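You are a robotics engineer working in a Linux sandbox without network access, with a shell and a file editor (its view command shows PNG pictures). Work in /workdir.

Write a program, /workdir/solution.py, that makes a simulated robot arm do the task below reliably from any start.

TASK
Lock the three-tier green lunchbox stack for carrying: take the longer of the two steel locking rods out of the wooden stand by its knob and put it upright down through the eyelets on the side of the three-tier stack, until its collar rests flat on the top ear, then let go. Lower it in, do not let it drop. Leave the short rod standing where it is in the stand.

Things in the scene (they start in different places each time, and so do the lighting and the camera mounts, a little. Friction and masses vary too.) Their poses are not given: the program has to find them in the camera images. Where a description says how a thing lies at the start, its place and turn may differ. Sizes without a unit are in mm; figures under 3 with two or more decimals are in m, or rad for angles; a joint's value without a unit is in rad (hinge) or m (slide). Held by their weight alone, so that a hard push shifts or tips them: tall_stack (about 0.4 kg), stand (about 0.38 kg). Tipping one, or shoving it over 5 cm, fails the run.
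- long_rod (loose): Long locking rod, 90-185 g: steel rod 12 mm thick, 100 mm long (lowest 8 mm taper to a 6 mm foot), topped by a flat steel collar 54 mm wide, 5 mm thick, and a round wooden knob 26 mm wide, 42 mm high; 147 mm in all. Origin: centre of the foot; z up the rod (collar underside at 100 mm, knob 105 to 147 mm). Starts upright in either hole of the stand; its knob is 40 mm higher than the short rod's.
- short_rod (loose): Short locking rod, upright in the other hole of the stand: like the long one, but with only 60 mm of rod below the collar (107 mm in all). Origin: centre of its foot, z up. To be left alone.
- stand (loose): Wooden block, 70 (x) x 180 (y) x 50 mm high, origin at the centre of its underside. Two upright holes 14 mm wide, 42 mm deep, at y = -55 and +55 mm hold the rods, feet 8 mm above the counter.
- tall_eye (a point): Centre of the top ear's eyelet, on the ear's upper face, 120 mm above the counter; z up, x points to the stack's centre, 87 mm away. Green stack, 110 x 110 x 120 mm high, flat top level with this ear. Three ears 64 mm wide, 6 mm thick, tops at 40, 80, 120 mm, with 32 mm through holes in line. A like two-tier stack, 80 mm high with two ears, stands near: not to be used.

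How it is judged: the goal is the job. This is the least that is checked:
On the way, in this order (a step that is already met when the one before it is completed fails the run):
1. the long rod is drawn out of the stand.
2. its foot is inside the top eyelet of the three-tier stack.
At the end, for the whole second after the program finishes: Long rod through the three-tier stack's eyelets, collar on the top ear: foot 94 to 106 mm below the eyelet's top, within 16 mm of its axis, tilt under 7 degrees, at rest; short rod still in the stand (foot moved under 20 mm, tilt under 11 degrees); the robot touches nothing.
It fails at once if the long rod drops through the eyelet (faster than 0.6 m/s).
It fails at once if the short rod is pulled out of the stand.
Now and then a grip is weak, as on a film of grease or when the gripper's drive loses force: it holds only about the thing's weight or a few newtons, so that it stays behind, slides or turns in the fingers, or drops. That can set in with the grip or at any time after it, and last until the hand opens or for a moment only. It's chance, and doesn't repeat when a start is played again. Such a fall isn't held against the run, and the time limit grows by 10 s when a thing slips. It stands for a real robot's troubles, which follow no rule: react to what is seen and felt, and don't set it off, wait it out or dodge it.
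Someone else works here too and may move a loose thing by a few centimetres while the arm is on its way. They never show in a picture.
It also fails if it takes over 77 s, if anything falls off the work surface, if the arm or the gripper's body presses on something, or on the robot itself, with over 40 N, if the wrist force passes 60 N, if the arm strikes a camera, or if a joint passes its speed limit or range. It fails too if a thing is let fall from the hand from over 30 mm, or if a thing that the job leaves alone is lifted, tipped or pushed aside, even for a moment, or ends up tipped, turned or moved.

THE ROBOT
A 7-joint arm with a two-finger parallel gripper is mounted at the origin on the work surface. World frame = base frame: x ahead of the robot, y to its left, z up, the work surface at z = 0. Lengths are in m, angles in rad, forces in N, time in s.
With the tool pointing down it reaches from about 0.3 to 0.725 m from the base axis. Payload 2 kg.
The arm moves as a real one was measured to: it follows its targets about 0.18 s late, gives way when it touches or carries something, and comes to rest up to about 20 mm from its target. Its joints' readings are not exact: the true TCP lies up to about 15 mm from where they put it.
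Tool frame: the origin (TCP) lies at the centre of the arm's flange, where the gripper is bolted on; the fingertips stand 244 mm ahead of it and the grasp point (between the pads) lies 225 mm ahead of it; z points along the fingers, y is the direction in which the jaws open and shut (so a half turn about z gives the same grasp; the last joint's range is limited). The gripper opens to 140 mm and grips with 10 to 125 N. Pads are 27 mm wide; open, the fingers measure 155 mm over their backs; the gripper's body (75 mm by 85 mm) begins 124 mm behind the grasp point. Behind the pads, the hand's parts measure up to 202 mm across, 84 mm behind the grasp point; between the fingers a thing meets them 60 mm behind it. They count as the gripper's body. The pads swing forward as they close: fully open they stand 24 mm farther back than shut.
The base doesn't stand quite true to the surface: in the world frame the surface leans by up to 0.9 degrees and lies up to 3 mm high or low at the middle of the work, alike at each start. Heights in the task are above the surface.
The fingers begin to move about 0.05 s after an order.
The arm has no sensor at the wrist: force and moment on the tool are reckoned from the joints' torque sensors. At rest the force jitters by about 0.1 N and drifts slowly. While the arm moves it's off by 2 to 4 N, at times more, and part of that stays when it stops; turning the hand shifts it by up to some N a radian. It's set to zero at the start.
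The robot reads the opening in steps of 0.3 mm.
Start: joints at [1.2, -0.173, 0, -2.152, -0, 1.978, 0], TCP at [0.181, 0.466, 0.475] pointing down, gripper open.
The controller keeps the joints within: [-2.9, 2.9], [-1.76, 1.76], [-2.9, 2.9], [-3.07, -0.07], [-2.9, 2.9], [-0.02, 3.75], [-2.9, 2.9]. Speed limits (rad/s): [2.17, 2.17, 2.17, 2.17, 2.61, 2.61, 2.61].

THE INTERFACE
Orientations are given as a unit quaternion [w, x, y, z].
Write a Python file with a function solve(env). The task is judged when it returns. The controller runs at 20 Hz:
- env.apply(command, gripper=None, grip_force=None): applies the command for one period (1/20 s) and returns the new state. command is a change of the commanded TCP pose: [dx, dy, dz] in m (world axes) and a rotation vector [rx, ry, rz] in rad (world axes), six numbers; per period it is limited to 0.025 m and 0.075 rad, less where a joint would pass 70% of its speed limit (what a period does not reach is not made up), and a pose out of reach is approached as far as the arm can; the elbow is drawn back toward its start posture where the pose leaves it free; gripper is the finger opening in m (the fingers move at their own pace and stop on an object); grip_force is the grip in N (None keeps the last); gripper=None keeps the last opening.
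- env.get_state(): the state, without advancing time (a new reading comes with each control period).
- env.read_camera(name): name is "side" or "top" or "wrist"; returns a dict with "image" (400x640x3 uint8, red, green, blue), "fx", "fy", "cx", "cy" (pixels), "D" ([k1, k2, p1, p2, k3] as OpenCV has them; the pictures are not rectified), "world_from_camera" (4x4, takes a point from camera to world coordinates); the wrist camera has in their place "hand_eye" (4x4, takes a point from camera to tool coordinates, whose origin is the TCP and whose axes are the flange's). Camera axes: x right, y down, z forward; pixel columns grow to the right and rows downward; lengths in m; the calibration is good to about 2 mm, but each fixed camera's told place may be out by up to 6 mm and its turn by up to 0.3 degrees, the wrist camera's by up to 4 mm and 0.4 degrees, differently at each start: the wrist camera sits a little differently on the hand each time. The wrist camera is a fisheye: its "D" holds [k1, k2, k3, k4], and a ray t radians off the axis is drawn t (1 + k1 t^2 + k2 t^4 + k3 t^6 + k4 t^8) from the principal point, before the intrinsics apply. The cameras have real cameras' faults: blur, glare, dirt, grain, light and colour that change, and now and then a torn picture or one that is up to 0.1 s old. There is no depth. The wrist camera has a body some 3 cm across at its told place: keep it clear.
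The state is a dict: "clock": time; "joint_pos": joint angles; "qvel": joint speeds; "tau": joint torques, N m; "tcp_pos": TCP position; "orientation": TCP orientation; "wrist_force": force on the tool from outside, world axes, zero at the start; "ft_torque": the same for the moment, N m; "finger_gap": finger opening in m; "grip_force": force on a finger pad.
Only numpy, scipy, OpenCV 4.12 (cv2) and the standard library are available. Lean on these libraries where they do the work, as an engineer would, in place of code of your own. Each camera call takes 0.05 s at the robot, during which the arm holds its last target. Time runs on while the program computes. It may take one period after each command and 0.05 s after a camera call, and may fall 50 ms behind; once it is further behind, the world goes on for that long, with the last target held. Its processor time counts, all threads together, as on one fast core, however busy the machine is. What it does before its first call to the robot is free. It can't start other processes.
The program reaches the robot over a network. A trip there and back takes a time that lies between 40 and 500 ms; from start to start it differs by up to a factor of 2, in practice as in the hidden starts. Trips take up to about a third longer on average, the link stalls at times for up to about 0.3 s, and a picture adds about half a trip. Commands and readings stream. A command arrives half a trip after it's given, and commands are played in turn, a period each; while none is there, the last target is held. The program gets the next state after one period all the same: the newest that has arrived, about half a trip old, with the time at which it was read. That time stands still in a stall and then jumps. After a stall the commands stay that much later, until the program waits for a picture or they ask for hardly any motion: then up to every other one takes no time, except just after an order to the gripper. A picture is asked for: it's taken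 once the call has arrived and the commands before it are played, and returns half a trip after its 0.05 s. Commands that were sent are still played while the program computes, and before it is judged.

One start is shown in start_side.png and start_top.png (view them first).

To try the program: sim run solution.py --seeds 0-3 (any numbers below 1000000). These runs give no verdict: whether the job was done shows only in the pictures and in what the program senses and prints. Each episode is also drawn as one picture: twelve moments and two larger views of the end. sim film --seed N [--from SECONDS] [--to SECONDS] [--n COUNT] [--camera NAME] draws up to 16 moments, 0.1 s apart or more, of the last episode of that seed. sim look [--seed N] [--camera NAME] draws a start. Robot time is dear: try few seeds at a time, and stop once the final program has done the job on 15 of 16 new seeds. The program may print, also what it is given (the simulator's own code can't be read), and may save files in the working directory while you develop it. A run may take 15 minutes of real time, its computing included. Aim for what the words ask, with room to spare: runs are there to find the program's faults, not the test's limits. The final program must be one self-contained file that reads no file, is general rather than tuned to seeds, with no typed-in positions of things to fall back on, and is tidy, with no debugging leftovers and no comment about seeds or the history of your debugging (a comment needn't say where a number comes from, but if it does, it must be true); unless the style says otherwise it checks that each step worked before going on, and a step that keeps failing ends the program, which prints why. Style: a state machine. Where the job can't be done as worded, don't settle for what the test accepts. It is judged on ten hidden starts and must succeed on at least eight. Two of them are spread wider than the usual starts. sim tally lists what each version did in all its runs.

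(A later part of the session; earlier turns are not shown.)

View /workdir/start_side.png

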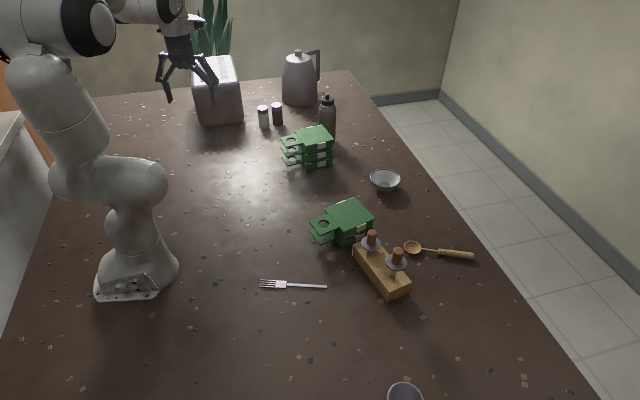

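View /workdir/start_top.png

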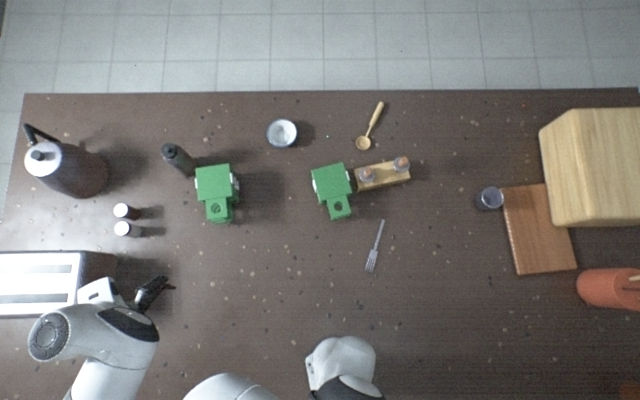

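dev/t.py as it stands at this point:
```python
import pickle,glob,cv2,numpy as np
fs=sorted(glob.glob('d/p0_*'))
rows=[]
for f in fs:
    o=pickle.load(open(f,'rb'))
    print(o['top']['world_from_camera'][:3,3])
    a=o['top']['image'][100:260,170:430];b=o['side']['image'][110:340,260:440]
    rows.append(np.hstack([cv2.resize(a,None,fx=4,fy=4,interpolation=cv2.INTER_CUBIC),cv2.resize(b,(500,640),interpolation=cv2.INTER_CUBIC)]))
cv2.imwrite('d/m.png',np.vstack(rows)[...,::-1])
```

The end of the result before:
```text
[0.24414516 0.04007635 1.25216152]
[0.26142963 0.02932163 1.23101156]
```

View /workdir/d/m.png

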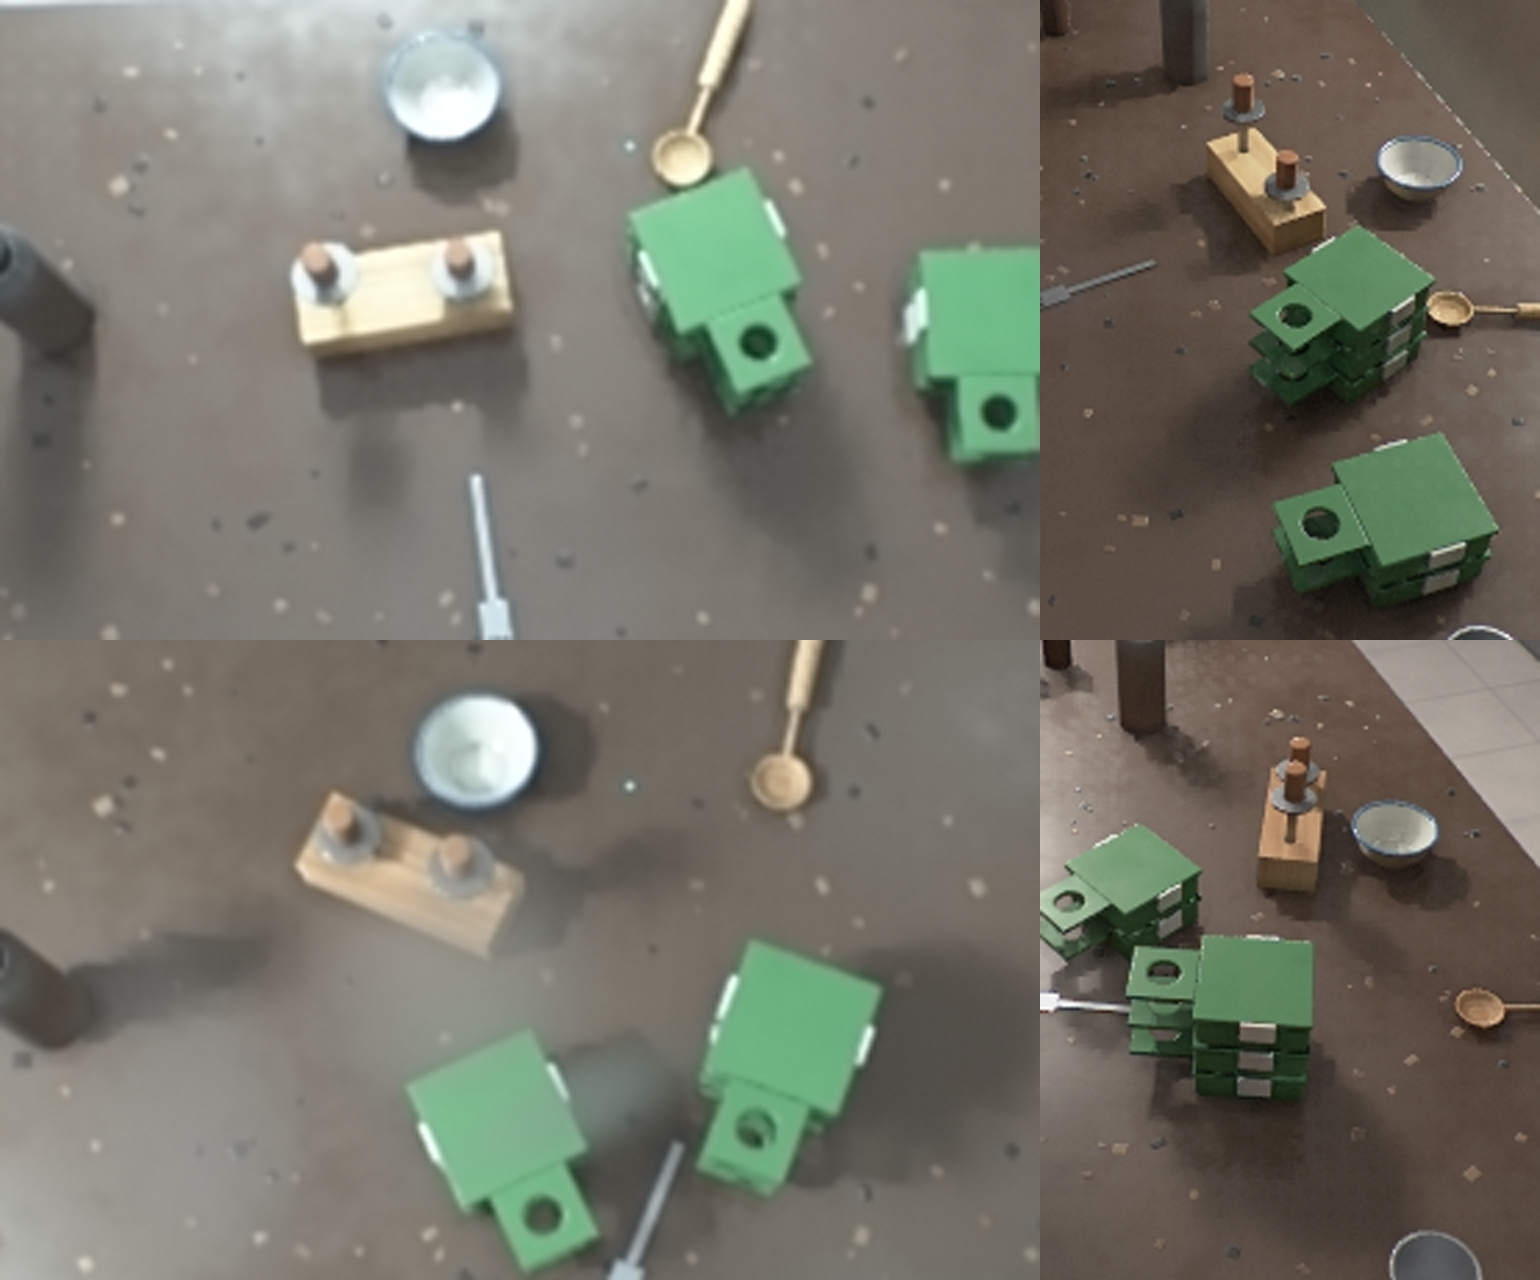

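```bash
cd /workdir; cat > dev/t.py <<'E'
import pickle,glob,cv2,numpy as np
o=pickle.load(open(sorted(glob.glob('d/p0_*'))[0],'rb'))
def bp(c,uv,z):
    K=np.array([[c['fx'],0,c['cx']],[0,c['fy'],c['cy']],[0,0,1]])
    r=np.r_[cv2.undistortPoints(np.array([[uv]],float),K,np.array(c['D']))[0,0],1];T=c['world_from_camera'];r=T[:3,:3]@r
    return T[:3,3]+r*(z-T[2,3])/r[2]
print(bp(o['top'],(170+317/4-.4,100+256/4-.4),.155),bp(o['top'],(170+758/4-.4,100+342/4-.4),.12))
print(bp(o['side'],(260+203/2.78-.3,110+79/2.78-.3),.155),bp(o['side'],(260+255/2.78-.3,110+315/2.78-.3),.12))
E
python3 dev/t.py
cat > dev/probe1.py <<'E'
import numpy as np, pickle, time
from scipy.spatial.transform import Rotation as Ro
def Rq(q): return Ro.from_quat(q,scalar_first=True)
def tool(yaw,tilt): return Ro.from_euler('z',yaw)*Ro.from_euler('y',-tilt)*Ro.from_euler('x',np.pi)
def solve(env):
    s=env.get_state(); C={'p':s['tcp_pos'].copy(),'R':Rq(s['orientation'])}
    log=[];pics=[]
    def step(p,R,g=None,f=None):
        s=env.apply(np.r_[p-C['p'],(R*C['R'].inv()).as_rotvec()],g,f); C['p']=p;C['R']=R
        log.append((p,R.as_quat(scalar_first=True),s)); return s
    def move(g,R,T,hold=20,grip=None):
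        p=np.array(g)-R.apply([0,0,.225]); p0,R0=C['p'],C['R']; rv=(R*R0.inv()).as_rotvec(); n=int(T*20)
        for i in range(1,n+1):
            u=i/n;u=u*u*(3-2*u); step(p0+(p-p0)*u,Ro.from_rotvec(rv*u)*R0,grip)
        for i in range(hold): s=step(p,R)
        print(round(s['clock'],2),'err mm',np.round((s['tcp_pos']-p)*1e3,1),'deg',np.round(np.degrees((Rq(s['orientation'])*R.inv()).as_rotvec()),2),np.round(s['wrist_force'],1),np.round(s['joint_pos'],2))
    def pic(n='wrist'):
        c=env.read_camera(n); pics.append((n,c,env.get_state()))
    t=np.radians(20)
    pic('top');pic('side')
    move([.48,0,.28],tool(0,t),2.5);pic()
    K=np.array(KK);E=np.array(EE)
    R=tool(np.arctan2(K[1],K[0]),t)
    move([K[0],K[1],.23],R,1.5,grip=.07);pic()
    move([K[0],K[1],.19],R,1);pic();pic('side');pic('top')
    for d in ([.003,0,0],[.006,0,0],[.009,0,0],[.009,.003,0],[.009,.006,0],[.009,.006,.003],[.009,.006,.006]):
        move(np.array([K[0],K[1],.19])+d,R,.2,hold=14)
    R=tool(np.arctan2(E[1],E[0]),t)
    move([E[0],E[1],.28],R,1.5,grip=.026);pic()
    move([E[0],E[1],.2],R,1.5,grip=0);pic()
    pickle.dump((log,pics),open('d/p1.pkl','wb'))
E
```

```text
[0.62101654 0.25022687 0.155     ] [ 0.54666964 -0.09762492  0.12      ]
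[0.62369986 0.23038198 0.155     ] [ 0.55054102 -0.11340554  0.12      ]
```

```bash
cd /workdir; sed -i 's/(KK)/([.622,.243])/;s/(EE)/([.548,-.103])/' dev/probe1.py; sim run dev/probe1.py --seeds 1
cat > dev/t.py <<'E'
import pickle,cv2,numpy as np
log,pics=pickle.load(open('d/p1.pkl','rb'))
im=[c['image'] for n,c,s in pics if n=='wrist']+[pics[5][1]['image']]
im=[cv2.resize(i,None,fx=1.5,fy=1.5,interpolation=cv2.INTER_CUBIC) for i in im]
cv2.imwrite('d/m.png',np.vstack([np.hstack(im[i:i+2]) for i in (0,2,4)])[...,::-1])
for i,(p,q,s) in enumerate(log):
    if i%3==0 and i<290: print(i,round(s['clock'],2),np.round(p*1e3,1),np.round((s['tcp_pos'])*1e3,1),np.round(s['wrist_force'],1),round(s['finger_gap'],4))
E
python3 dev/t.py
```

View /workdir/d/m.png

```text
seed 1: ran (25.03 s)
  peaks (forces smoothed over 0.04 s; joint_speed as a share of its limit): {'wrist_N': 1.43, 'joint_speed': 0.31}
  printed:
    4.34 err mm [-6.5  0.5 -2.8] deg [-0.08  0.13 -0.27] [-4.9  1.5 -1.6] [ 0.29 -0.61 -0.26 -2.58 -0.23  2.32  0.18]
    7.33 err mm [-4.6 -1.5 -3.7] deg [-0.47 -0.14 -1.  ] [-3.  -0.7 -0.6] [ 0.4   0.05 -0.02 -2.09 -0.02  2.48  0.03]
    9.83 err mm [ 0.1  1.5 -0.2] deg [-0.66  0.28 -0.86] [-3.1  0.8 -0. ] [ 0.4   0.11 -0.02 -2.11 -0.02  2.56  0.03]
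    12.21 err mm [-2.6  0.7 -0.1] deg [-0.64  0.26 -0.92] [-2.1 -0.9 -0.2] [ 0.39  0.11 -0.02 -2.11 -0.02  2.56  0.03]
    13.11 err mm [-5.  -0.2 -0.9] deg [-0.64  0.26 -0.92] [-2.3 -0.4 -0.3] [ 0.39  0.11 -0.02 -2.11 -0.02  2.56  0.03]
    14.01 err mm [-7.1 -1.  -1.8] deg [-0.64  0.26 -0.92] [-2.3  0.9 -1.8] [ 0.39  0.11 -0.02 -2.11 -0.02  2.56  0.03]
    14.91 err mm [-7.  -1.3 -1.7] deg [-0.6   0.23 -0.67] [-2.6  0.7 -0.6] [ 0.39  0.12 -0.01 -2.1  -0.02  2.56  0.03]
    15.81 err mm [-6.7 -2.  -1.8] deg [-0.56  0.2  -0.47] [-3.5 -0.1 -1.6] [ 0.39  0.12 -0.01 -2.1  -0.02  2.56  0.03]
    16.7 err mm [-5.7 -1.6 -2.6] deg [-0.46 -0.04 -0.47] [-3.4  0.4 -0.3] [ 0.39  0.12 -0.01 -2.09 -0.02  2.56  0.03]
    17.61 err mm [-4.8 -1.2 -3.6] deg [-0.37 -0.27 -0.47] [-2.4 -0.1 -1. ] [ 0.39  0.12 -0.01 -2.09 -0.02  2.56  0.03]
    20.11 err mm [ 6.1 -1.4 -2.6] deg [-0.07 -0.4   0.92] [-4.1  0.7 -1.9] [ 0.   -0.3  -0.18 -2.34 -0.07  2.4   0.04]
    23.1 err mm [-0.4  0.7  1.2] deg [-0.33  0.55 -0.05] [-4.1  2.7  0.9] [-0.1  -0.23 -0.09 -2.47 -0.05  2.59  0.04]
seed 1 drawn, picture: /workdir/pics/film_3_1.png
1 run
0 0.89 [181.7 466.1 472.3] [181.4 466.6 472.3] [-0.2  0.1 -0.1] 0.1401
3 1.03 [185.4 458.1 472.6] [181.4 466.6 472.3] [-0.3  0.2  0.1] 0.1401
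6 1.19 [193.2 441.7 473.3] [181.4 466.6 472.3] [-0.3  0.2  0. ] 0.1401
9 1.33 [204.5 418.1 474.3] [181.4 466.6 472.3] [-0.3  0.2  0.3] 0.1401
12 1.49 [218.6 388.4 475.5] [184.3 464.7 471. ] [-0.3  1.   1.1] 0.1401
15 1.64 [235.  353.9 476.9] [193.9 454.8 469.1] [-0.9  2.4  0.4] 0.1401
18 1.79 [253.1 315.7 478.5] [208.  434.4 469.9] [-1.3  2.5 -0.5] 0.1401
21 1.94 [272.4 275.1 480.1] [224.1 405.5 472.7] [0.2 1.8 0.8] 0.1401
24 2.09 [292.2 233.3 481.9] [241.7 370.4 475.8] [ 0.1  0.8 -0.6] 0.1401
27 2.24 [312.1 191.5 483.6] [260.8 331.  478.3] [-0.6  1.6  0.1] 0.1401
30 2.39 [331.4 150.9 485.2] [280.7 288.6 480.3] [0.5 0.5 0.3] 0.1401
33 2.54 [349.5 112.8 486.8] [300.5 244.7 482.2] [-0.9  0.9  0.3] 0.1401
36 2.68 [365.9  78.2 488.2] [318.6 203.  483.8] [-2.1 -0.4 -0.3] 0.1401
39 2.84 [380.   48.5 489.4] [337.6 158.  485.4] [-1.9 -0.6  0.4] 0.1401
42 2.99 [391.2  24.9 490.4] [354.3 118.2 486.7] [-2.  -0.4 -0.8] 0.1401
45 3.13 [399.    8.5 491.1] [367.4  84.1 488.3] [-2.5  0.6 -0. ] 0.1401
48 3.29 [402.8   0.6 491.4] [377.1  50.9 490.4] [-3.3 -0.7 -0.1] 0.1401
51 3.44 [403.    0.  491.4] [383.9  26.5 490.1] [-4.2 -1.   0.4] 0.1401
54 3.59 [403.    0.  491.4] [389.7   9.8 488.7] [-2.6  0.2 -1.8] 0.1401
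57 3.74 [403.    0.  491.4] [394.3   0.8 488.1] [-3.1  1.  -1.3] 0.1401
60 3.89 [403.    0.  491.4] [396.5  -1.7 487.7] [-3.9  0.8  0.3] 0.1401
63 4.04 [403.    0.  491.4] [396.7  -0.8 487.9] [-4.3  1.6 -1. ] 0.1401
66 4.19 [403.    0.  491.4] [3.965e+02 1.000e-01 4.884e+02] [-3.6  0.8 -1.3] 0.1401
69 4.34 [403.    0.  491.4] [396.5   0.5 488.7] [-4.9  1.5 -1.6] 0.1401
72 4.98 [407.2   6.  490. ] [396.9   1.  488.7] [-4.1 -0.  -0.5] 0.1401
75 5.13 [418.4  22.4 486.2] [396.9   1.  488.7] [-3.8  0.3 -0.3] 0.1401
78 5.28 [434.9  46.4 480.6] [396.9   1.2 488.7] [-3.4  0.6 -0.7] 0.1177
81 5.43 [454.9  75.7 473.8] [398.6   5.5 488. ] [-5.  -1.4 -1. ] 0.0781
84 5.58 [476.7 107.5 466.4] [405.4  17.9 485.6] [-5.2 -1.  -0.5] 0.07
87 5.73 [498.5 139.3 459. ] [418.9  38.9 481.1] [-4.3  0.8  0.9] 0.07
90 5.88 [518.5 168.6 452.2] [436.3  65.6 475.2] [-3.4  1.4 -0.5] 0.07
93 6.03 [535.  192.6 446.6] [458.8  99.  467.4] [-3.2 -0.   0.9] 0.07
96 6.18 [546.2 209.  442.8] [481.  130.7 459.6] [-3.2  0.1 -1.6] 0.07
99 6.33 [550.3 215.  441.4] [502.1 160.4 452. ] [-2.9 -0.1 -1. ] 0.07
102 6.48 [550.3 215.  441.4] [520.5 185.5 445.1] [-1.6 -0.1 -1.1] 0.07
105 6.63 [550.3 215.  441.4] [534.6 203.6 439.8] [-1.   1.4 -0.9] 0.07
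108 6.78 [550.3 215.  441.4] [542.8 212.1 436.8] [-1.8  1.2 -0.6] 0.07
111 6.93 [550.3 215.  441.4] [545.3 213.4 436.7] [-1.2  0.7 -1. ] 0.07
114 7.08 [550.3 215.  441.4] [545.6 213.5 437.5] [-1.9 -0.8 -1. ] 0.07
117 7.23 [550.3 215.  441.4] [545.7 213.5 437.7] [-2.6 -0.9 -0.8] 0.07
120 7.88 [550.3 215.  441.1] [545.7 213.5 437.7] [-2.8 -0.7 -0.2] 0.07
123 8.03 [550.3 215.  437.3] [545.7 213.5 437.7] [-2.7 -0.9 -0.1] 0.07
126 8.18 [550.3 215.  430.2] [545.7 213.5 437.7] [-2.6 -0.8 -0. ] 0.07
129 8.32 [550.3 215.  421.4] [545.7 213.5 437.7] [-2.7 -0.8  0. ] 0.07
132 8.48 [550.3 215.  412.7] [545.8 213.6 436.8] [-2.5 -0.1  0.7] 0.07
135 8.63 [550.3 215.  405.6] [546.9 214.2 432.4] [-3.3  0.6  0.6] 0.07
138 8.78 [550.3 215.  401.7] [548.9 215.2 424.7] [-2.3  1.6 -0.3] 0.07
141 8.93 [550.3 215.  401.4] [550.  215.8 415. ] [-2.5 -0.  -2.1] 0.07
144 9.08 [550.3 215.  401.4] [550.4 216.  406.7] [-1.  -1.1 -0.7] 0.07
147 9.23 [550.3 215.  401.4] [550.5 216.2 402. ] [-2.1  0.6 -0.6] 0.07
150 9.38 [550.3 215.  401.4] [550.5 216.2 401.2] [-3.2  1.2 -0.7] 0.07
153 9.53 [550.3 215.  401.4] [550.5 216.3 401.3] [-2.8  0.9 -0.6] 0.07
156 9.68 [550.3 215.  401.4] [550.4 216.4 401.3] [-2.4  1.  -0.3] 0.07
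159 9.83 [550.3 215.  401.4] [550.4 216.5 401.3] [-3.1  0.8 -0. ] 0.07
162 11.46 [552.9 215.  401.4] [550.3 216.7 401.3] [-2.5  0.2 -0.2] 0.07
165 11.61 [553.3 215.  401.4] [550.3 216.7 401.3] [-2.4  0.2 -0.3] 0.07
168 11.76 [553.3 215.  401.4] [550.3 216.7 401.3] [-2.4  0.3 -0.5] 0.07
171 11.91 [553.3 215.  401.4] [550.5 216.3 401.3] [-2.2 -0.4 -0.8] 0.07
174 12.05 [553.3 215.  401.4] [550.7 215.8 401.3] [-2.2 -1.1 -0.3] 0.07
177 12.21 [553.3 215.  401.4] [550.7 215.7 401.3] [-2.1 -0.9 -0.2] 0.07
180 12.36 [555.9 215.  401.4] [550.7 215.8 401.3] [-2.4 -1.   0.1] 0.07
183 12.51 [556.3 215.  401.4] [550.7 215.8 401.3] [-2.6 -0.9  0.5] 0.07
186 12.66 [556.3 215.  401.4] [550.7 215.8 401.3] [-2.9 -0.5  0.8] 0.07
189 12.81 [556.3 215.  401.4] [551.  215.3 401.1] [-3.4 -0.2 -0.2] 0.07
192 12.96 [556.3 215.  401.4] [551.3 214.8 400.7] [-2.2  0.1 -0.4] 0.07
195 13.11 [556.3 215.  401.4] [551.3 214.8 400.6] [-2.3 -0.4 -0.3] 0.07
198 13.26 [558.9 215.  401.4] [551.3 214.9 400.6] [-2.5 -0.2 -0. ] 0.07
201 13.4 [559.3 215.  401.4] [551.3 214.9 400.6] [-2.3 -0.4  0.2] 0.07
204 13.56 [559.3 215.  401.4] [551.3 214.9 400.6] [-2.2 -0.2  0.1] 0.07
207 13.71 [559.3 215.  401.4] [551.6 214.4 400.2] [-2.3  0.6 -0.5] 0.07
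210 13.86 [559.3 215.  401.4] [552.1 213.9 399.8] [-2.2  1.  -1.7] 0.07
213 14.01 [559.3 215.  401.4] [552.2 214.  399.6] [-2.3  0.9 -1.8] 0.07
216 14.16 [559.3 217.5 401.4] [552.2 214.1 399.7] [-2.5  1.1 -1.3] 0.07
219 14.31 [559.3 218.  401.4] [552.2 214.1 399.7] [-2.3  1.1 -1.3] 0.07
222 14.46 [559.3 218.  401.4] [552.2 214.2 399.7] [-2.7  1.  -1.8] 0.07
225 14.6 [559.3 218.  401.4] [552.1 215.4 399.8] [-1.6  1.3 -1.3] 0.07
228 14.76 [559.3 218.  401.4] [552.2 216.5 399.8] [-2.2  0.4 -0.6] 0.07
231 14.91 [559.3 218.  401.4] [552.3 216.7 399.7] [-2.6  0.7 -0.6] 0.07
234 15.06 [559.3 220.5 401.4] [552.3 216.7 399.7] [-2.5  0.4 -0.7] 0.07
237 15.21 [559.3 221.  401.4] [552.3 216.7 399.7] [-2.6  0.1 -0.5] 0.07
240 15.36 [559.3 221.  401.4] [552.3 216.7 399.7] [-2.3 -0.2 -0.4] 0.07
243 15.5 [559.3 221.  401.4] [552.4 217.8 399.8] [-1.7 -0.9 -0.9] 0.07
246 15.66 [559.3 221.  401.4] [552.5 218.9 399.7] [-3.3 -0.6 -1.8] 0.07
249 15.81 [559.3 221.  401.4] [552.6 219.  399.6] [-3.5 -0.1 -1.6] 0.07
252 15.96 [559.3 221.  404. ] [552.6 219.  399.6] [-3.9 -0.2 -1.6] 0.07
255 16.11 [559.3 221.  404.4] [552.6 219.  399.7] [-4.1 -0.6 -1.3] 0.07
258 16.26 [559.3 221.  404.4] [552.7 219.1 399.7] [-4.3 -0.2 -1.4] 0.07
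261 16.4 [559.3 221.  404.4] [553.1 219.2 400.7] [-3.6 -1.1 -1. ] 0.07
264 16.56 [559.3 221.  404.4] [553.6 219.4 401.7] [-3.   0.2 -0.8] 0.07
267 16.7 [559.3 221.  404.4] [553.6 219.4 401.8] [-3.4  0.4 -0.3] 0.07
270 16.86 [559.3 221.  407. ] [553.6 219.4 401.8] [-3.4  0.5 -0.3] 0.07
273 17.01 [559.3 221.  407.4] [553.6 219.4 401.8] [-3.5  0.3 -0.3] 0.07
276 17.15 [559.3 221.  407.4] [553.6 219.4 401.8] [-3.6  0.6 -0.1] 0.07
279 17.31 [559.3 221.  407.4] [554.1 219.6 402.8] [-2.4 -0.4 -1.2] 0.07
282 17.46 [559.3 221.  407.4] [554.5 219.8 403.7] [-2.2  0.2 -0.7] 0.07
285 17.61 [559.3 221.  407.4] [554.5 219.8 403.8] [-2.4 -0.1 -1. ] 0.07
288 17.76 [556.9 212.3 409.8] [554.5 219.8 403.8] [-2.4  0.2 -1.2] 0.07
```

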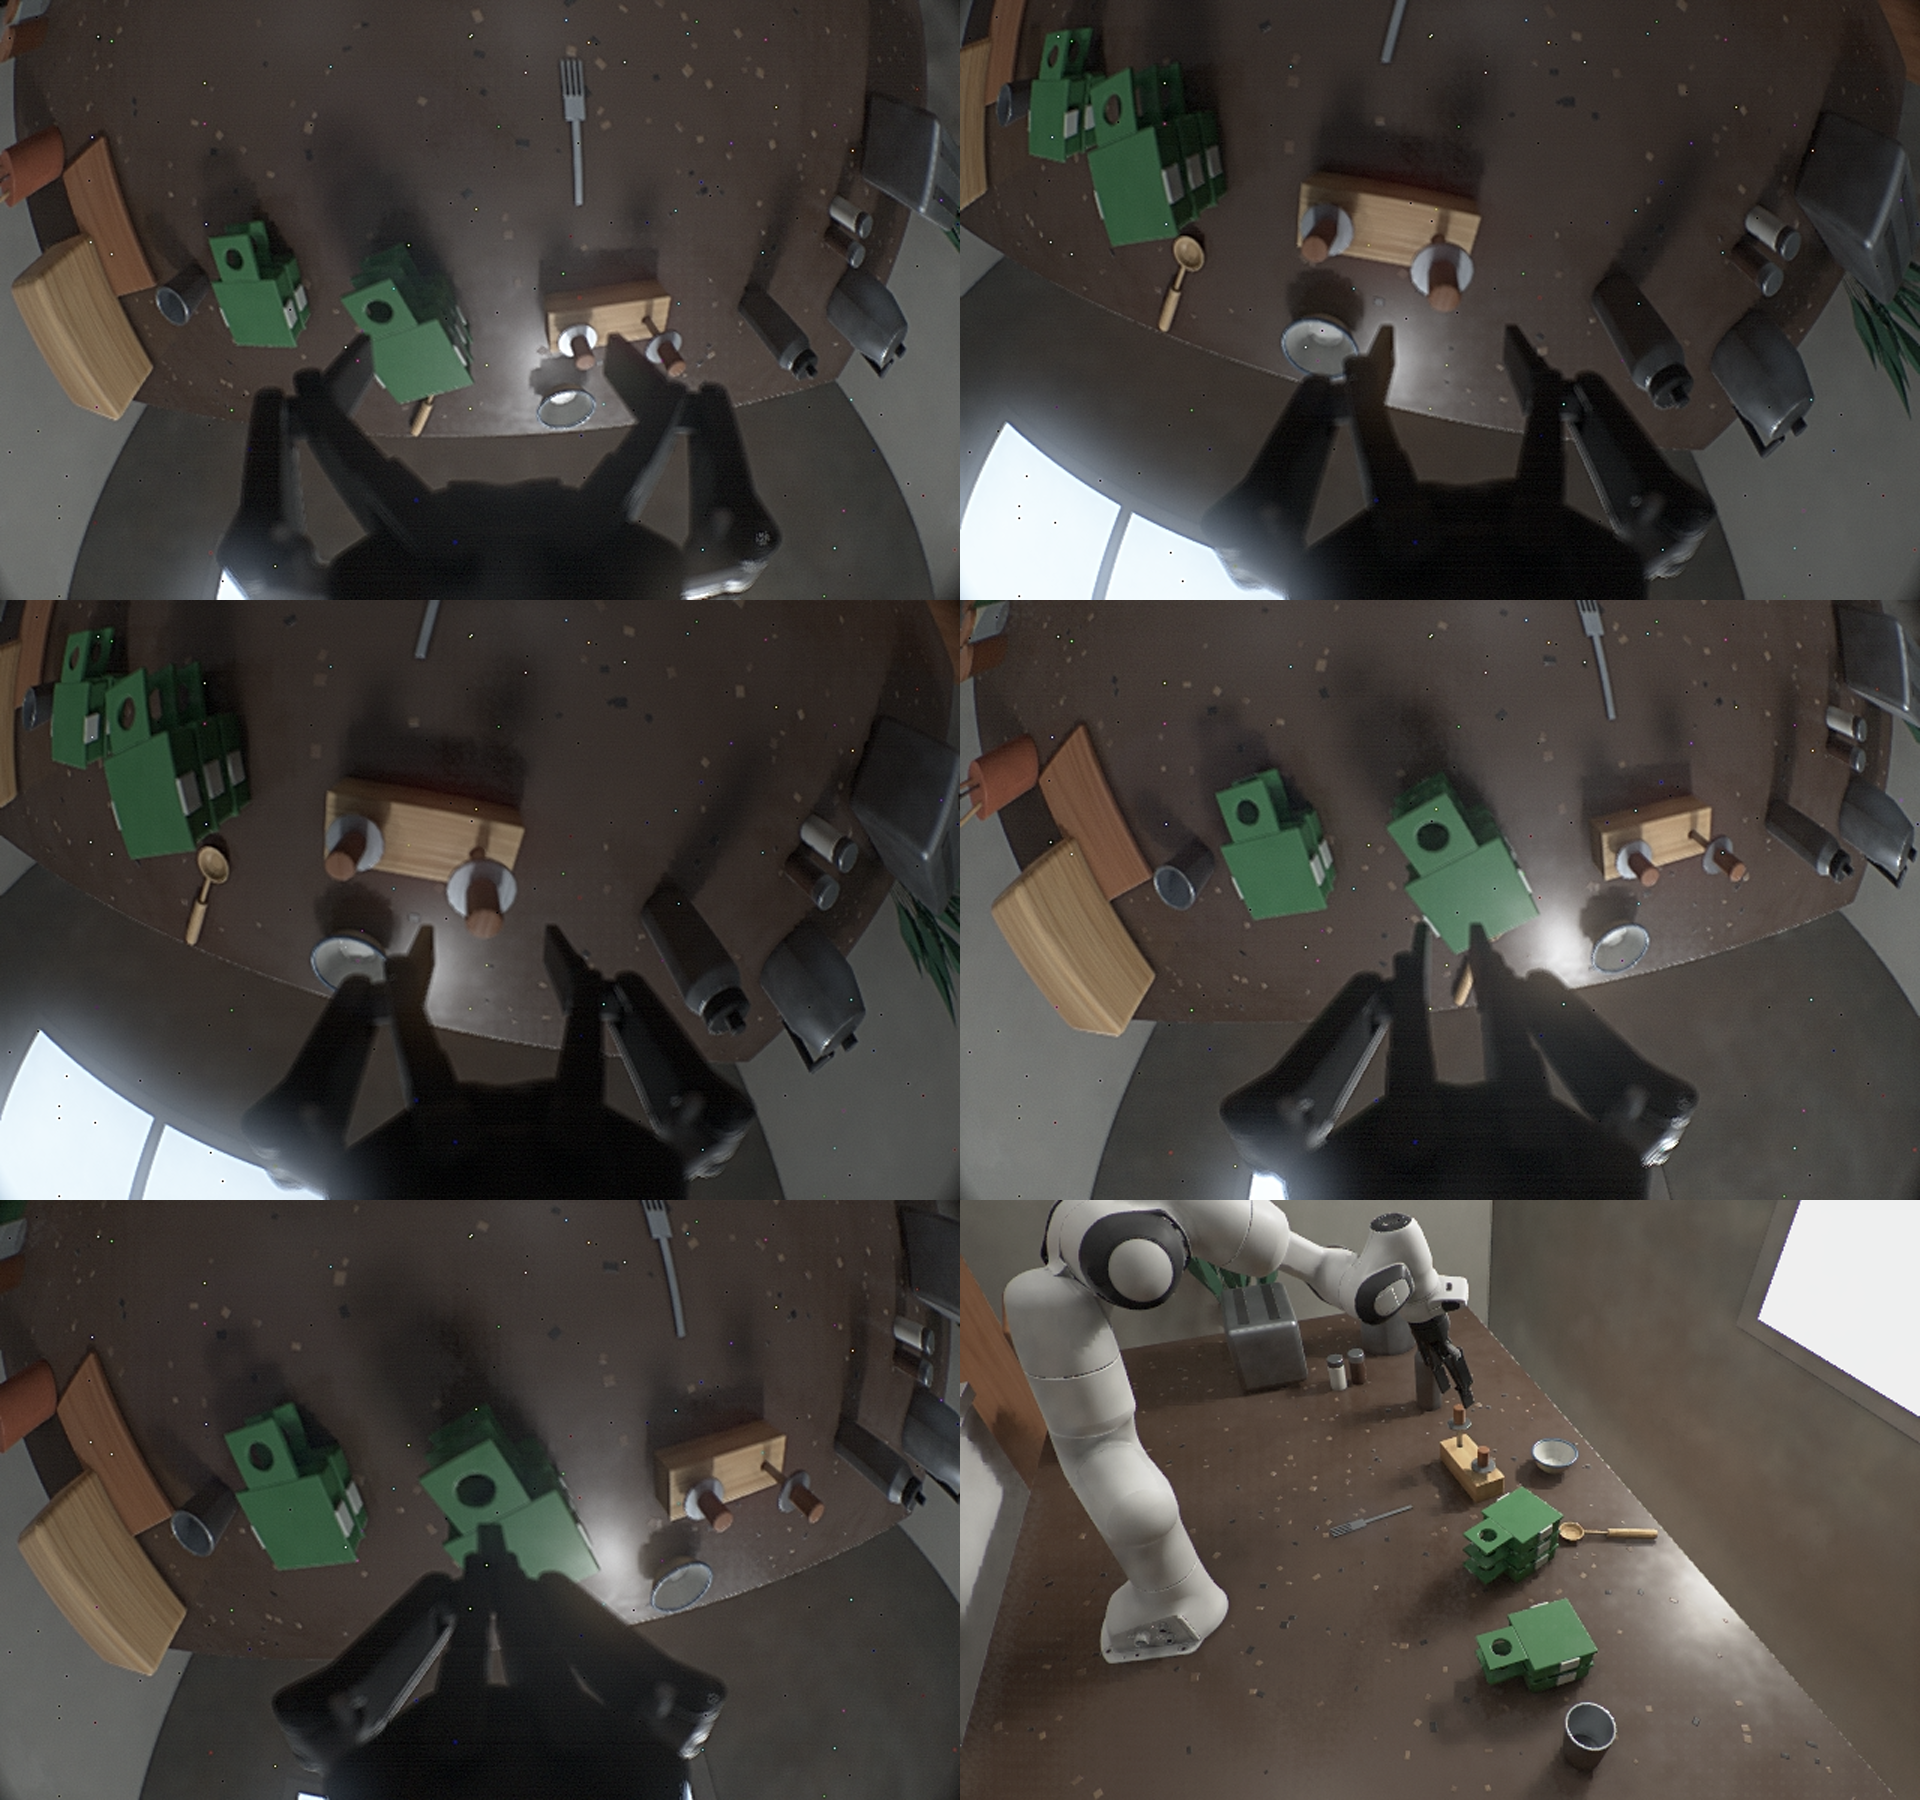

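```bash
cd /workdir; cat > dev/kin.py <<'E'
import numpy as np
from scipy.spatial.transform import Rotation as Ro
DH=[(0,.333,0),(0,0,-1),(0,.316,1),(.0825,0,1),(-.0825,.384,-1),(0,0,1),(.088,.107,1)]
def fk(q):
    T=np.eye(4);O=[];Z=[]
    for (a,d,al),t in zip(DH,q):
        ca,sa=(1,0) if al==0 else (0,al);c,s=np.cos(t),np.sin(t)
        T=T@np.array([[c,-s,0,a],[s*ca,c*ca,-sa,-d*sa],[s*sa,c*sa,ca,d*ca],[0,0,0,1]]);O.append(T[:3,3]);Z.append(T[:3,2])
    O=np.array(O);Z=np.array(Z)
    return T,np.vstack([np.cross(Z,T[:3,3]-O).T,Z.T])
E
cat > dev/t.py <<'E'
import pickle,numpy as np,sys
sys.path.insert(0,'dev');from kin import *
np.set_printoptions(suppress=True,linewidth=200)
log,pics=pickle.load(open('d/p1.pkl','rb'))
for i in (0,100,300):
    s=log[i][2];T,J=fk(s['joint_pos']);print(T[:3,3]-s['tcp_pos'],(Ro.from_matrix(T[:3,:3]).inv()*Ro.from_quat(s['orientation'],scalar_first=True)).as_rotvec())
for i,(p,q,s) in enumerate(log):
    if i%5==0:
        p,q,_=log[max(0,i-6)]
        T,J=fk(s['joint_pos']);e=np.r_[p-s['tcp_pos'],(Ro.from_quat(q,scalar_first=True)*Ro.from_quat(s['orientation'],scalar_first=True).inv()).as_rotvec()]
        print(i,np.round(np.linalg.pinv(J)@e*1e3,1),np.round(s['qvel']*1e3),np.round(s['joint_pos']*1e3,1))
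E
python3 dev/t.py
```

```text
[-0.00000007 -0.00000018 -0.000034  ] [ 0.  0. -0.]
[ 0.00001121  0.00000306 -0.00003195] [ 0. -0.  0.]
[ 0.00001131  0.00000356 -0.00003187] [0. 0. 0.]
0 [-0.5 -1.4 -0.4 -1.5 -0.3  0.5  0.7] [-3. -0.  1.  1. -1.  3. -2.] [ 1200.   -168.2    -0.  -2152.1    -0.   1978.4     0. ]
5 [-0.5 -1.4 -0.3 -1.5 -0.3  0.5  0.7] [ 1. -2. -1. -1. -0. -0.  0.] [ 1200.   -168.2     0.  -2152.2     0.   1978.4    -0. ]
10 [-11.1 -32.6  -7.9 -35.3  -7.9  11.7  16.8] [ -9.  -0. -10. -14.  -0.  -1.   1.] [ 1199.7  -168.2    -0.4 -2152.5    -0.   1978.4     0. ]
15 [ -28.3 -102.7  -16.  -103.6  -29.1   37.2   50.6] [-145. -191.  -81. -219.  -42.   66.  105.] [ 1180.3  -184.1   -12.  -2176.6    -1.3  1983.2     9.9]
20 [ -44.2 -137.7  -19.1 -135.5  -40.9   48.6   67.8] [-259. -439. -122. -412. -157.   99.  199.] [ 1130.   -266.6   -37.8 -2259.1   -29.1  2004.8    50.3]
25 [ -63.7 -141.6  -22.8 -132.8  -48.8   49.3   70.4] [-388. -510. -150. -445. -211.  105.  204.] [ 1049.7  -388.7   -71.6 -2368.9   -75.5  2030.5   102.3]
30 [ -80.9 -125.3  -28.  -108.3  -53.1   46.    63. ] [-513. -465. -187. -369. -236.  122.  140.] [  936.3  -512.2  -113.7 -2472.4  -131.9  2058.9   145.7]
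35 [-88.8 -88.3 -33.7 -71.8 -51.4  46.4  51.5] [-584. -311. -212. -232. -211.  168.   64.] [  797.7  -610.1  -163.9 -2548.2  -188.6  2094.7   170.6]
40 [-82.3 -41.1 -35.6 -34.1 -42.9  49.1  42.7] [-566.  -94. -211.  -75. -144.  229.    8.] [  652.   -661.   -217.6 -2586.8  -233.8  2144.8   178.2]
45 [-66.6   0.3 -32.8  -4.3 -31.9  49.5  37.2] [-462.   -0. -176.    1.  -57.  234.    1.] [  526.5  -666.1  -265.1 -2592.5  -257.8  2202.6   178.5]
50 [-40.3  41.  -21.2  25.  -19.7  38.1  29.9] [-340.   64.  -97.    1.    1.  230.    1.] [  426.2  -661.2  -300.6 -2592.5  -262.8  2260.2   178.5]
55 [-10.4  38.   -4.4  32.1  -2.1  11.9  19.8] [-182.  116.   -1.   51.   -2.  103.   -1.] [  356.9  -634.7  -312.1 -2586.1  -262.8  2306.    178.4]
60 [ 2.6 21.   3.  22.7  6.1  0.8 12.9] [-74.  34.  68.  11.  45.  14.   1.] [  331.9  -615.6  -308.3 -2576.9  -261.1  2318.5   178.5]
65 [ 4.2 19.9 -2.6 21.6  5.6  1.5  0.7] [-100.   14.  104.    1.   75.    7.   -1.] [  309.2  -611.1  -283.8 -2576.5  -244.4  2320.6   178.5]
70 [  8.6  18.2  -9.9  19.8   5.9   2.9 -18.8] [-16.   7.  16.  -3.   8.  -1.  -2.] [  247.2  -601.4  -224.6 -2576.5  -200.5  2326.    164.9]
75 [  8.7  18.  -10.2  19.8   6.1   2.8 -19.1] [ 4. -1.  2.  2. -1.  1. -1.] [  246.6  -601.2  -223.8 -2576.5  -200.3  2326.1   164.8]
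80 [ 29.9  59.    0.   39.3  15.4  20.9 -16.6] [ -6.  59.  83.   7.  97.  76. -58.] [  244.1  -597.5  -216.9 -2576.4  -191.3  2331.6   158.9]
85 [ 58.1 124.8  11.4  78.7  32.3  38.5 -19.7] [ 74. 356. 202. 165. 168. 199. -62.] [  246.9  -547.6  -175.8 -2557.6  -156.3  2368.7   143.2]
90 [ 63.9 162.4  13.5 115.6  41.3  37.8 -34.9] [217. 592. 170. 370. 177. 211. -70.] [  288.   -430.1  -131.8 -2492.3  -114.6  2420.9   129.1]
95 [ 45.9 153.5  10.6 131.7  41.8  17.3 -51.4] [ 176.  663.  155.  519.  153.  124. -131.] [  340.6  -263.9   -89.1 -2375.5   -71.4  2465.5   102.2]
100 [ 23.5 118.1  10.1 120.7  36.7  -1.4 -55. ] [ 108.  568.  117.  521.   95.   24. -133.] [  376.1  -106.8   -53.9 -2242.2   -39.9  2483.5    67.9]
105 [  4.   52.    4.8  66.8  27.  -10.  -43.5] [ 37. 327.  62. 327.  33.   0. -70.] [  393.8     8.5   -30.1 -2131.6   -24.   2484.6    41.6]
110 [ -2.1  10.5   1.7  25.7  23.7 -11.2 -34.3] [  2.  29.   1.  37.  -0.   0. -16.] [  396.2    49.9   -23.6 -2089.4   -21.3  2484.6    32.5]
115 [ -2.1   9.9   1.7  22.4  23.7 -11.2 -32.9] [-1.  1. -1.  6. -1. -0. -4.] [  396.2    50.6   -23.6 -2086.1   -21.3  2484.6    31.1]
120 [ -2.1   9.9   1.7  22.3  23.7 -11.2 -32.8] [-1. -1.  1.  0. -2.  2.  1.] [  396.2    50.6   -23.6 -2086.    -21.3  2484.6    31. ]
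125 [ -2.1   9.9   1.7  22.3  23.7 -11.2 -32.8] [-1. -1. -0.  2.  1.  1. -1.] [  396.2    50.6   -23.6 -2086.    -21.3  2484.6    31. ]
130 [ -2.1  16.5   1.7  13.7  23.6   4.  -32.5] [-2.  3.  3. -1. -0. -2. -0.] [  396.2    50.7   -23.6 -2086.    -21.3  2484.6    31. ]
135 [ -2.8  21.6   1.8  -4.5  23.3  32.5 -32. ] [-2. 82.  5. -1.  2. 74. -0.] [  396.2    60.6   -23.3 -2086.    -21.3  2489.3    31. ]
140 [ -3.9  12.8   2.8 -14.8  23.6  35.2 -32.2] [  3.  99.   1. -51.  -1. 142.   1.] [  396.2    85.9   -23.1 -2091.9   -21.2  2519.5    31. ]
145 [ -4.8   2.6   3.7  -9.4  24.   21.1 -32.7] [ -1.  51.   1. -37.   0.  83.   2.] [  396.2   104.4   -23.  -2103.8   -21.2  2548.6    31. ]
150 [ -5.2  -2.4   3.9  -5.7  24.2  12.9 -32.9] [-2. -0.  3.  1.  0.  7. -2.] [  396.2   109.5   -22.8 -2107.5   -21.2  2556.7    31. ]
155 [ -5.3  -2.4   3.8  -5.7  24.2  12.5 -32.9] [-1.  1.  1.  0. -1. -1.  0.] [  396.2   109.5   -22.6 -2107.5   -21.2  2557.1    31. ]
160 [ -5.6  -2.4   3.5  -5.7  24.1  12.5 -32.9] [-2.  2.  1. -2.  0. -1.  1.] [  396.2   109.5   -22.  -2107.5   -21.2  2557.2    31. ]
165 [ -5.6  -2.4   3.5  -5.7  24.1  12.5 -32.9] [-1.  1.  1.  2.  1. -2. -0.] [  396.2   109.5   -22.  -2107.5   -21.2  2557.2    31. ]
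170 [ -6.6   5.4   3.1   4.6  25.6   9.8 -35.9] [-7.  0. -1. -2.  2.  2.  1.] [  395.8   109.5   -22.  -2107.5   -21.   2557.3    31. ]
175 [ -5.8   5.4   3.7   4.6  25.2   9.6 -35.1] [-4.  0.  3.  1. -0. -3. -0.] [  394.3   109.5   -21.9 -2107.5   -20.8  2557.5    30.3]
180 [ -5.9   5.4   3.6   4.6  25.1   9.6 -35. ] [-0.  4.  1. -1.  0. -0.  1.] [  393.8   109.5   -21.2 -2107.5   -20.8  2557.5    30.3]
185 [ -6.5   9.3   3.3   9.8  25.7   8.4 -36.5] [-3.  1.  3.  0.  1. -1. -2.] [  393.2   109.5   -20.6 -2107.5   -20.8  2557.5    30.3]
190 [ -6.3  12.5   3.6  14.9  25.6   6.1 -36. ] [ -9.   5.  -1.  -1.   3.   2. -11.] [  391.6   110.2   -20.4 -2107.5   -20.   2558.4    28.4]
195 [ -5.9  11.6   3.9  15.   25.4   5.4 -35.4] [-4.  2.  3. -1. -3. -0.  3.] [  390.7   111.1   -20.1 -2107.5   -19.9  2559.1    27.9]
200 [ -6.   11.6   3.7  14.9  25.4   5.4 -35.3] [ 1. -1.  1. -1.  1.  0.  1.] [  390.4   111.1   -19.5 -2107.5   -19.9  2559.1    27.9]
205 [ -7.1  19.3   3.2  25.3  26.6   2.6 -37.9] [-7.  6.  2. -1.  5.  3. -8.] [  389.7   111.2   -19.1 -2107.5   -19.8  2559.4    27.5]
210 [ -6.1  17.3   4.   24.8  25.8   1.2 -35.8] [-3.  3.  1. -0. -0.  4. -4.] [  387.9   113.1   -19.1 -2107.    -19.   2560.8    25.5]
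215 [ -6.2  16.8   3.9  24.4  25.7   1.  -35.6] [-1.  2.  1. -1.  1. -2. -1.] [  387.6   113.7   -18.6 -2106.5   -19.   2560.9    25.4]
220 [ -5.7  17.2   4.1  24.9  25.2   0.9 -34.5] [-2.  0.  2. -3.  2. -1.  0.] [  387.3   113.7   -18.2 -2106.4   -19.   2560.9    25.4]
225 [ -4.1  18.8   4.4  26.9  22.3  -0.1 -28.5] [ 3. 12. 19. 12.  1. -2.  2.] [  387.2   114.7   -16.1 -2105.    -19.   2560.9    25.4]
230 [ -5.1  17.    3.4  24.9  22.   -0.1 -28.4] [ 0.  3. -0.  3. -1. -4.  0.] [  387.2   116.5   -14.1 -2103.    -19.   2560.9    25.4]
235 [ -5.1  16.8   3.5  24.7  22.   -0.1 -28.3] [-0.  2.  0. -2.  4. -1. -1.] [  387.2   116.7   -14.1 -2102.8   -19.   2560.9    25.4]
240 [ -2.5  19.3   4.7  28.   19.5  -1.1 -22.5] [ 1.  2.  4.  5.  1. -1. -0.] [  387.2   116.7   -14.  -2102.6   -19.   2560.9    25.4]
245 [ -3.6  17.8   3.4  26.   18.6  -1.3 -21.2] [ 1.  7.  7.  8.  0. -2. -2.] [  387.2   118.8   -10.9 -2099.9   -19.   2560.9    25.4]
250 [ -3.8  16.7   3.2  25.1  18.5  -1.3 -21.2] [-0. -2. -0.  3. -1.  0. -0.] [  387.2   119.8   -10.5 -2099.    -19.   2560.9    25.4]
255 [ -3.8  16.7   3.2  25.   18.5  -1.3 -21.2] [ 0. -1. -0. -0. -1.  2.  0.] [  387.2   119.8   -10.5 -2098.9   -19.   2560.9    25.4]
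260 [ -3.8  12.9   3.2  26.8  18.6  -8.4 -21.3] [-3.  1. -2. 21. -1.  2.  0.] [  387.2   119.8   -10.5 -2097.5   -19.   2560.9    25.4]
265 [ -3.8  12.9   3.2  23.8  18.6  -8.4 -21.3] [ 1. -1.  1.  1.  1.  1.  1.] [  387.2   119.8   -10.5 -2094.4   -19.   2560.9    25.4]
270 [ -3.8  12.9   3.2  23.8  18.6  -8.4 -21.3] [ 1. -1.  2. -1. -2. -2. -0.] [  387.2   119.8   -10.5 -2094.4   -19.   2560.9    25.4]
275 [ -3.8  11.    3.2  25.4  18.7 -12.  -21.4] [-2.  1. -1. -1. -2.  1.  2.] [  387.2   119.8   -10.5 -2094.4   -19.   2560.9    25.4]
280 [ -3.8   9.1   3.3  24.1  18.8 -15.5 -21.5] [-2. -4.  0. 15. -1.  2.  0.] [  387.2   119.8   -10.5 -2091.4   -19.   2560.9    25.4]
285 [ -3.8   9.2   3.3  22.9  18.8 -15.5 -21.5] [-1.  2. -3.  0. -2.  2. -0.] [  387.2   119.8   -10.5 -2090.1   -19.   2560.9    25.4]
290 [ -3.8   9.2   3.3  22.9  18.8 -15.5 -21.5] [ 5. -2.  1. -0. -1. -0.  1.] [  387.2   119.8   -10.5 -2090.1   -19.   2560.9    25.4]
295 [-13.3 -22.4  -7.6  -7.9  16.7 -16.3 -13.7] [-23.  -1.   0.   1.  -1.   1.   2.] [  386.5   119.8   -10.5 -2090.1   -19.   2560.9    25.4]
300 [ -30.3 -112.1  -30.2  -96.7    7.3  -22.2   12.1] [-167. -204. -120. -168.   -2.   -2.    3.] [  361.5   105.2   -20.6 -2099.9   -19.   2560.9    25.4]
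305 [ -38.8 -145.4  -39.7 -121.   -18.4  -32.7   41.1] [-288. -507. -202. -367.    0. -147.    5.] [  305.5    10.7   -64.4 -2173.6   -19.   2541.7    25.5]
310 [ -50.9 -121.8  -33.9  -87.7  -42.4  -40.2   53. ] [-359. -502. -214. -293. -111. -204.   46.] [  225.   -120.8  -118.6 -2260.2   -29.4  2496.1    30.1]
315 [-48.5 -77.7 -21.8 -42.5 -37.3 -40.7  44.1] [-354. -327. -172. -128.  -94. -185.    3.] [  134.4  -225.9  -168.4 -2313.8   -57.   2446.     37.1]
320 [-26.7 -38.2  -2.4 -17.2 -26.4 -28.4  35.3] [-238. -136.  -68.  -18.  -29. -105.    0.] [   58.8  -282.9  -200.  -2330.1   -72.5  2408.3    37.2]
325 [ -8.1 -21.8  12.4 -13.7 -19.5 -17.7  30.2] [-9. -2. -2. -4.  1. -0. -0.] [   26.1  -298.4  -204.  -2332.3   -73.8  2396.9    37.2]
330 [ -8.3 -21.4   9.9 -11.4 -16.4 -17.6  28. ] [-53.  -0.  62.  -5.   0.   0.   1.] [   20.1  -298.4  -195.6 -2334.7   -73.8  2396.9    37.2]
335 [ -6.2 -20.7   7.4 -10.8 -10.  -17.4  23.4] [-67.   1.  58.  -2.  -2.   0.  -0.] [    4.5  -298.4  -180.6 -2335.3   -73.8  2396.9    37.2]
340 [ -2.3 -19.5   3.5 -10.    1.  -16.9  15.4] [-1.  3.  3. -2.  3. -2.  1.] [  -22.6  -298.4  -154.7 -2336.2   -73.8  2396.9    37.2]
345 [ -2.  -16.2   2.7 -16.6   1.9  -6.5  14.7] [-36.  -1.  33. -11.  -1.   0.   1.] [  -25.   -298.4  -152.6 -2336.8   -73.8  2396.9    37.2]
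350 [ -0.5  -4.2  -0.1 -29.9   6.1  29.4  11.7] [-44.   0.  39. -81.   0.   8.   3.] [  -36.   -298.4  -142.7 -2347.8   -73.8  2396.9    37.2]
355 [  0.7  13.5  -2.2 -30.3   8.4  50.8   8.4] [ -41.   29.   34. -150.   14.  187.   -3.] [  -47.   -297.1  -133.6 -2379.7   -71.5  2426.4    37.2]
360 [  1.5  20.6  -3.1 -24.5   9.5  51.3   4.5] [ -40.   99.   29. -129.   19.  223.   -1.] [  -57.4  -280.   -125.4 -2415.8   -67.4  2480.2    37.2]
365 [  2.2  17.7  -3.5 -18.   10.5  43.    0.6] [-34. 102.  30. -97.  15. 192.  -1.] [  -66.7  -254.1  -117.9 -2444.6   -63.   2533.5    37.2]
370 [ 2.7  9.9 -3.6 -9.1 11.2 27.3 -2.8] [-35.  63.  28. -52.  12. 108.  -1.] [  -75.1  -233.5  -110.5 -2463.7   -59.1  2572.     37.2]
375 [ 3.   2.5 -3.6 -3.3 11.5 15.2 -5.4] [-29.   1.  29.  -0.  12.   3.   1.] [  -83.   -225.4  -102.9 -2469.7   -55.9  2584.9    37.2]
380 [ 3.3  2.7 -4.1 -3.3 11.7 14.8 -7.5] [-26.   1.  29.  -2.   8.  -0.   1.] [  -90.2  -225.3   -95.4 -2469.7   -53.2  2585.3    37.2]
385 [ 3.5  2.8 -4.5 -3.3 12.  14.9 -9.4] [-23.   0.  28.  -3.  10.   2.  -1.] [  -96.8  -225.3   -88.6 -2469.7   -50.8  2585.3    37.2]
```

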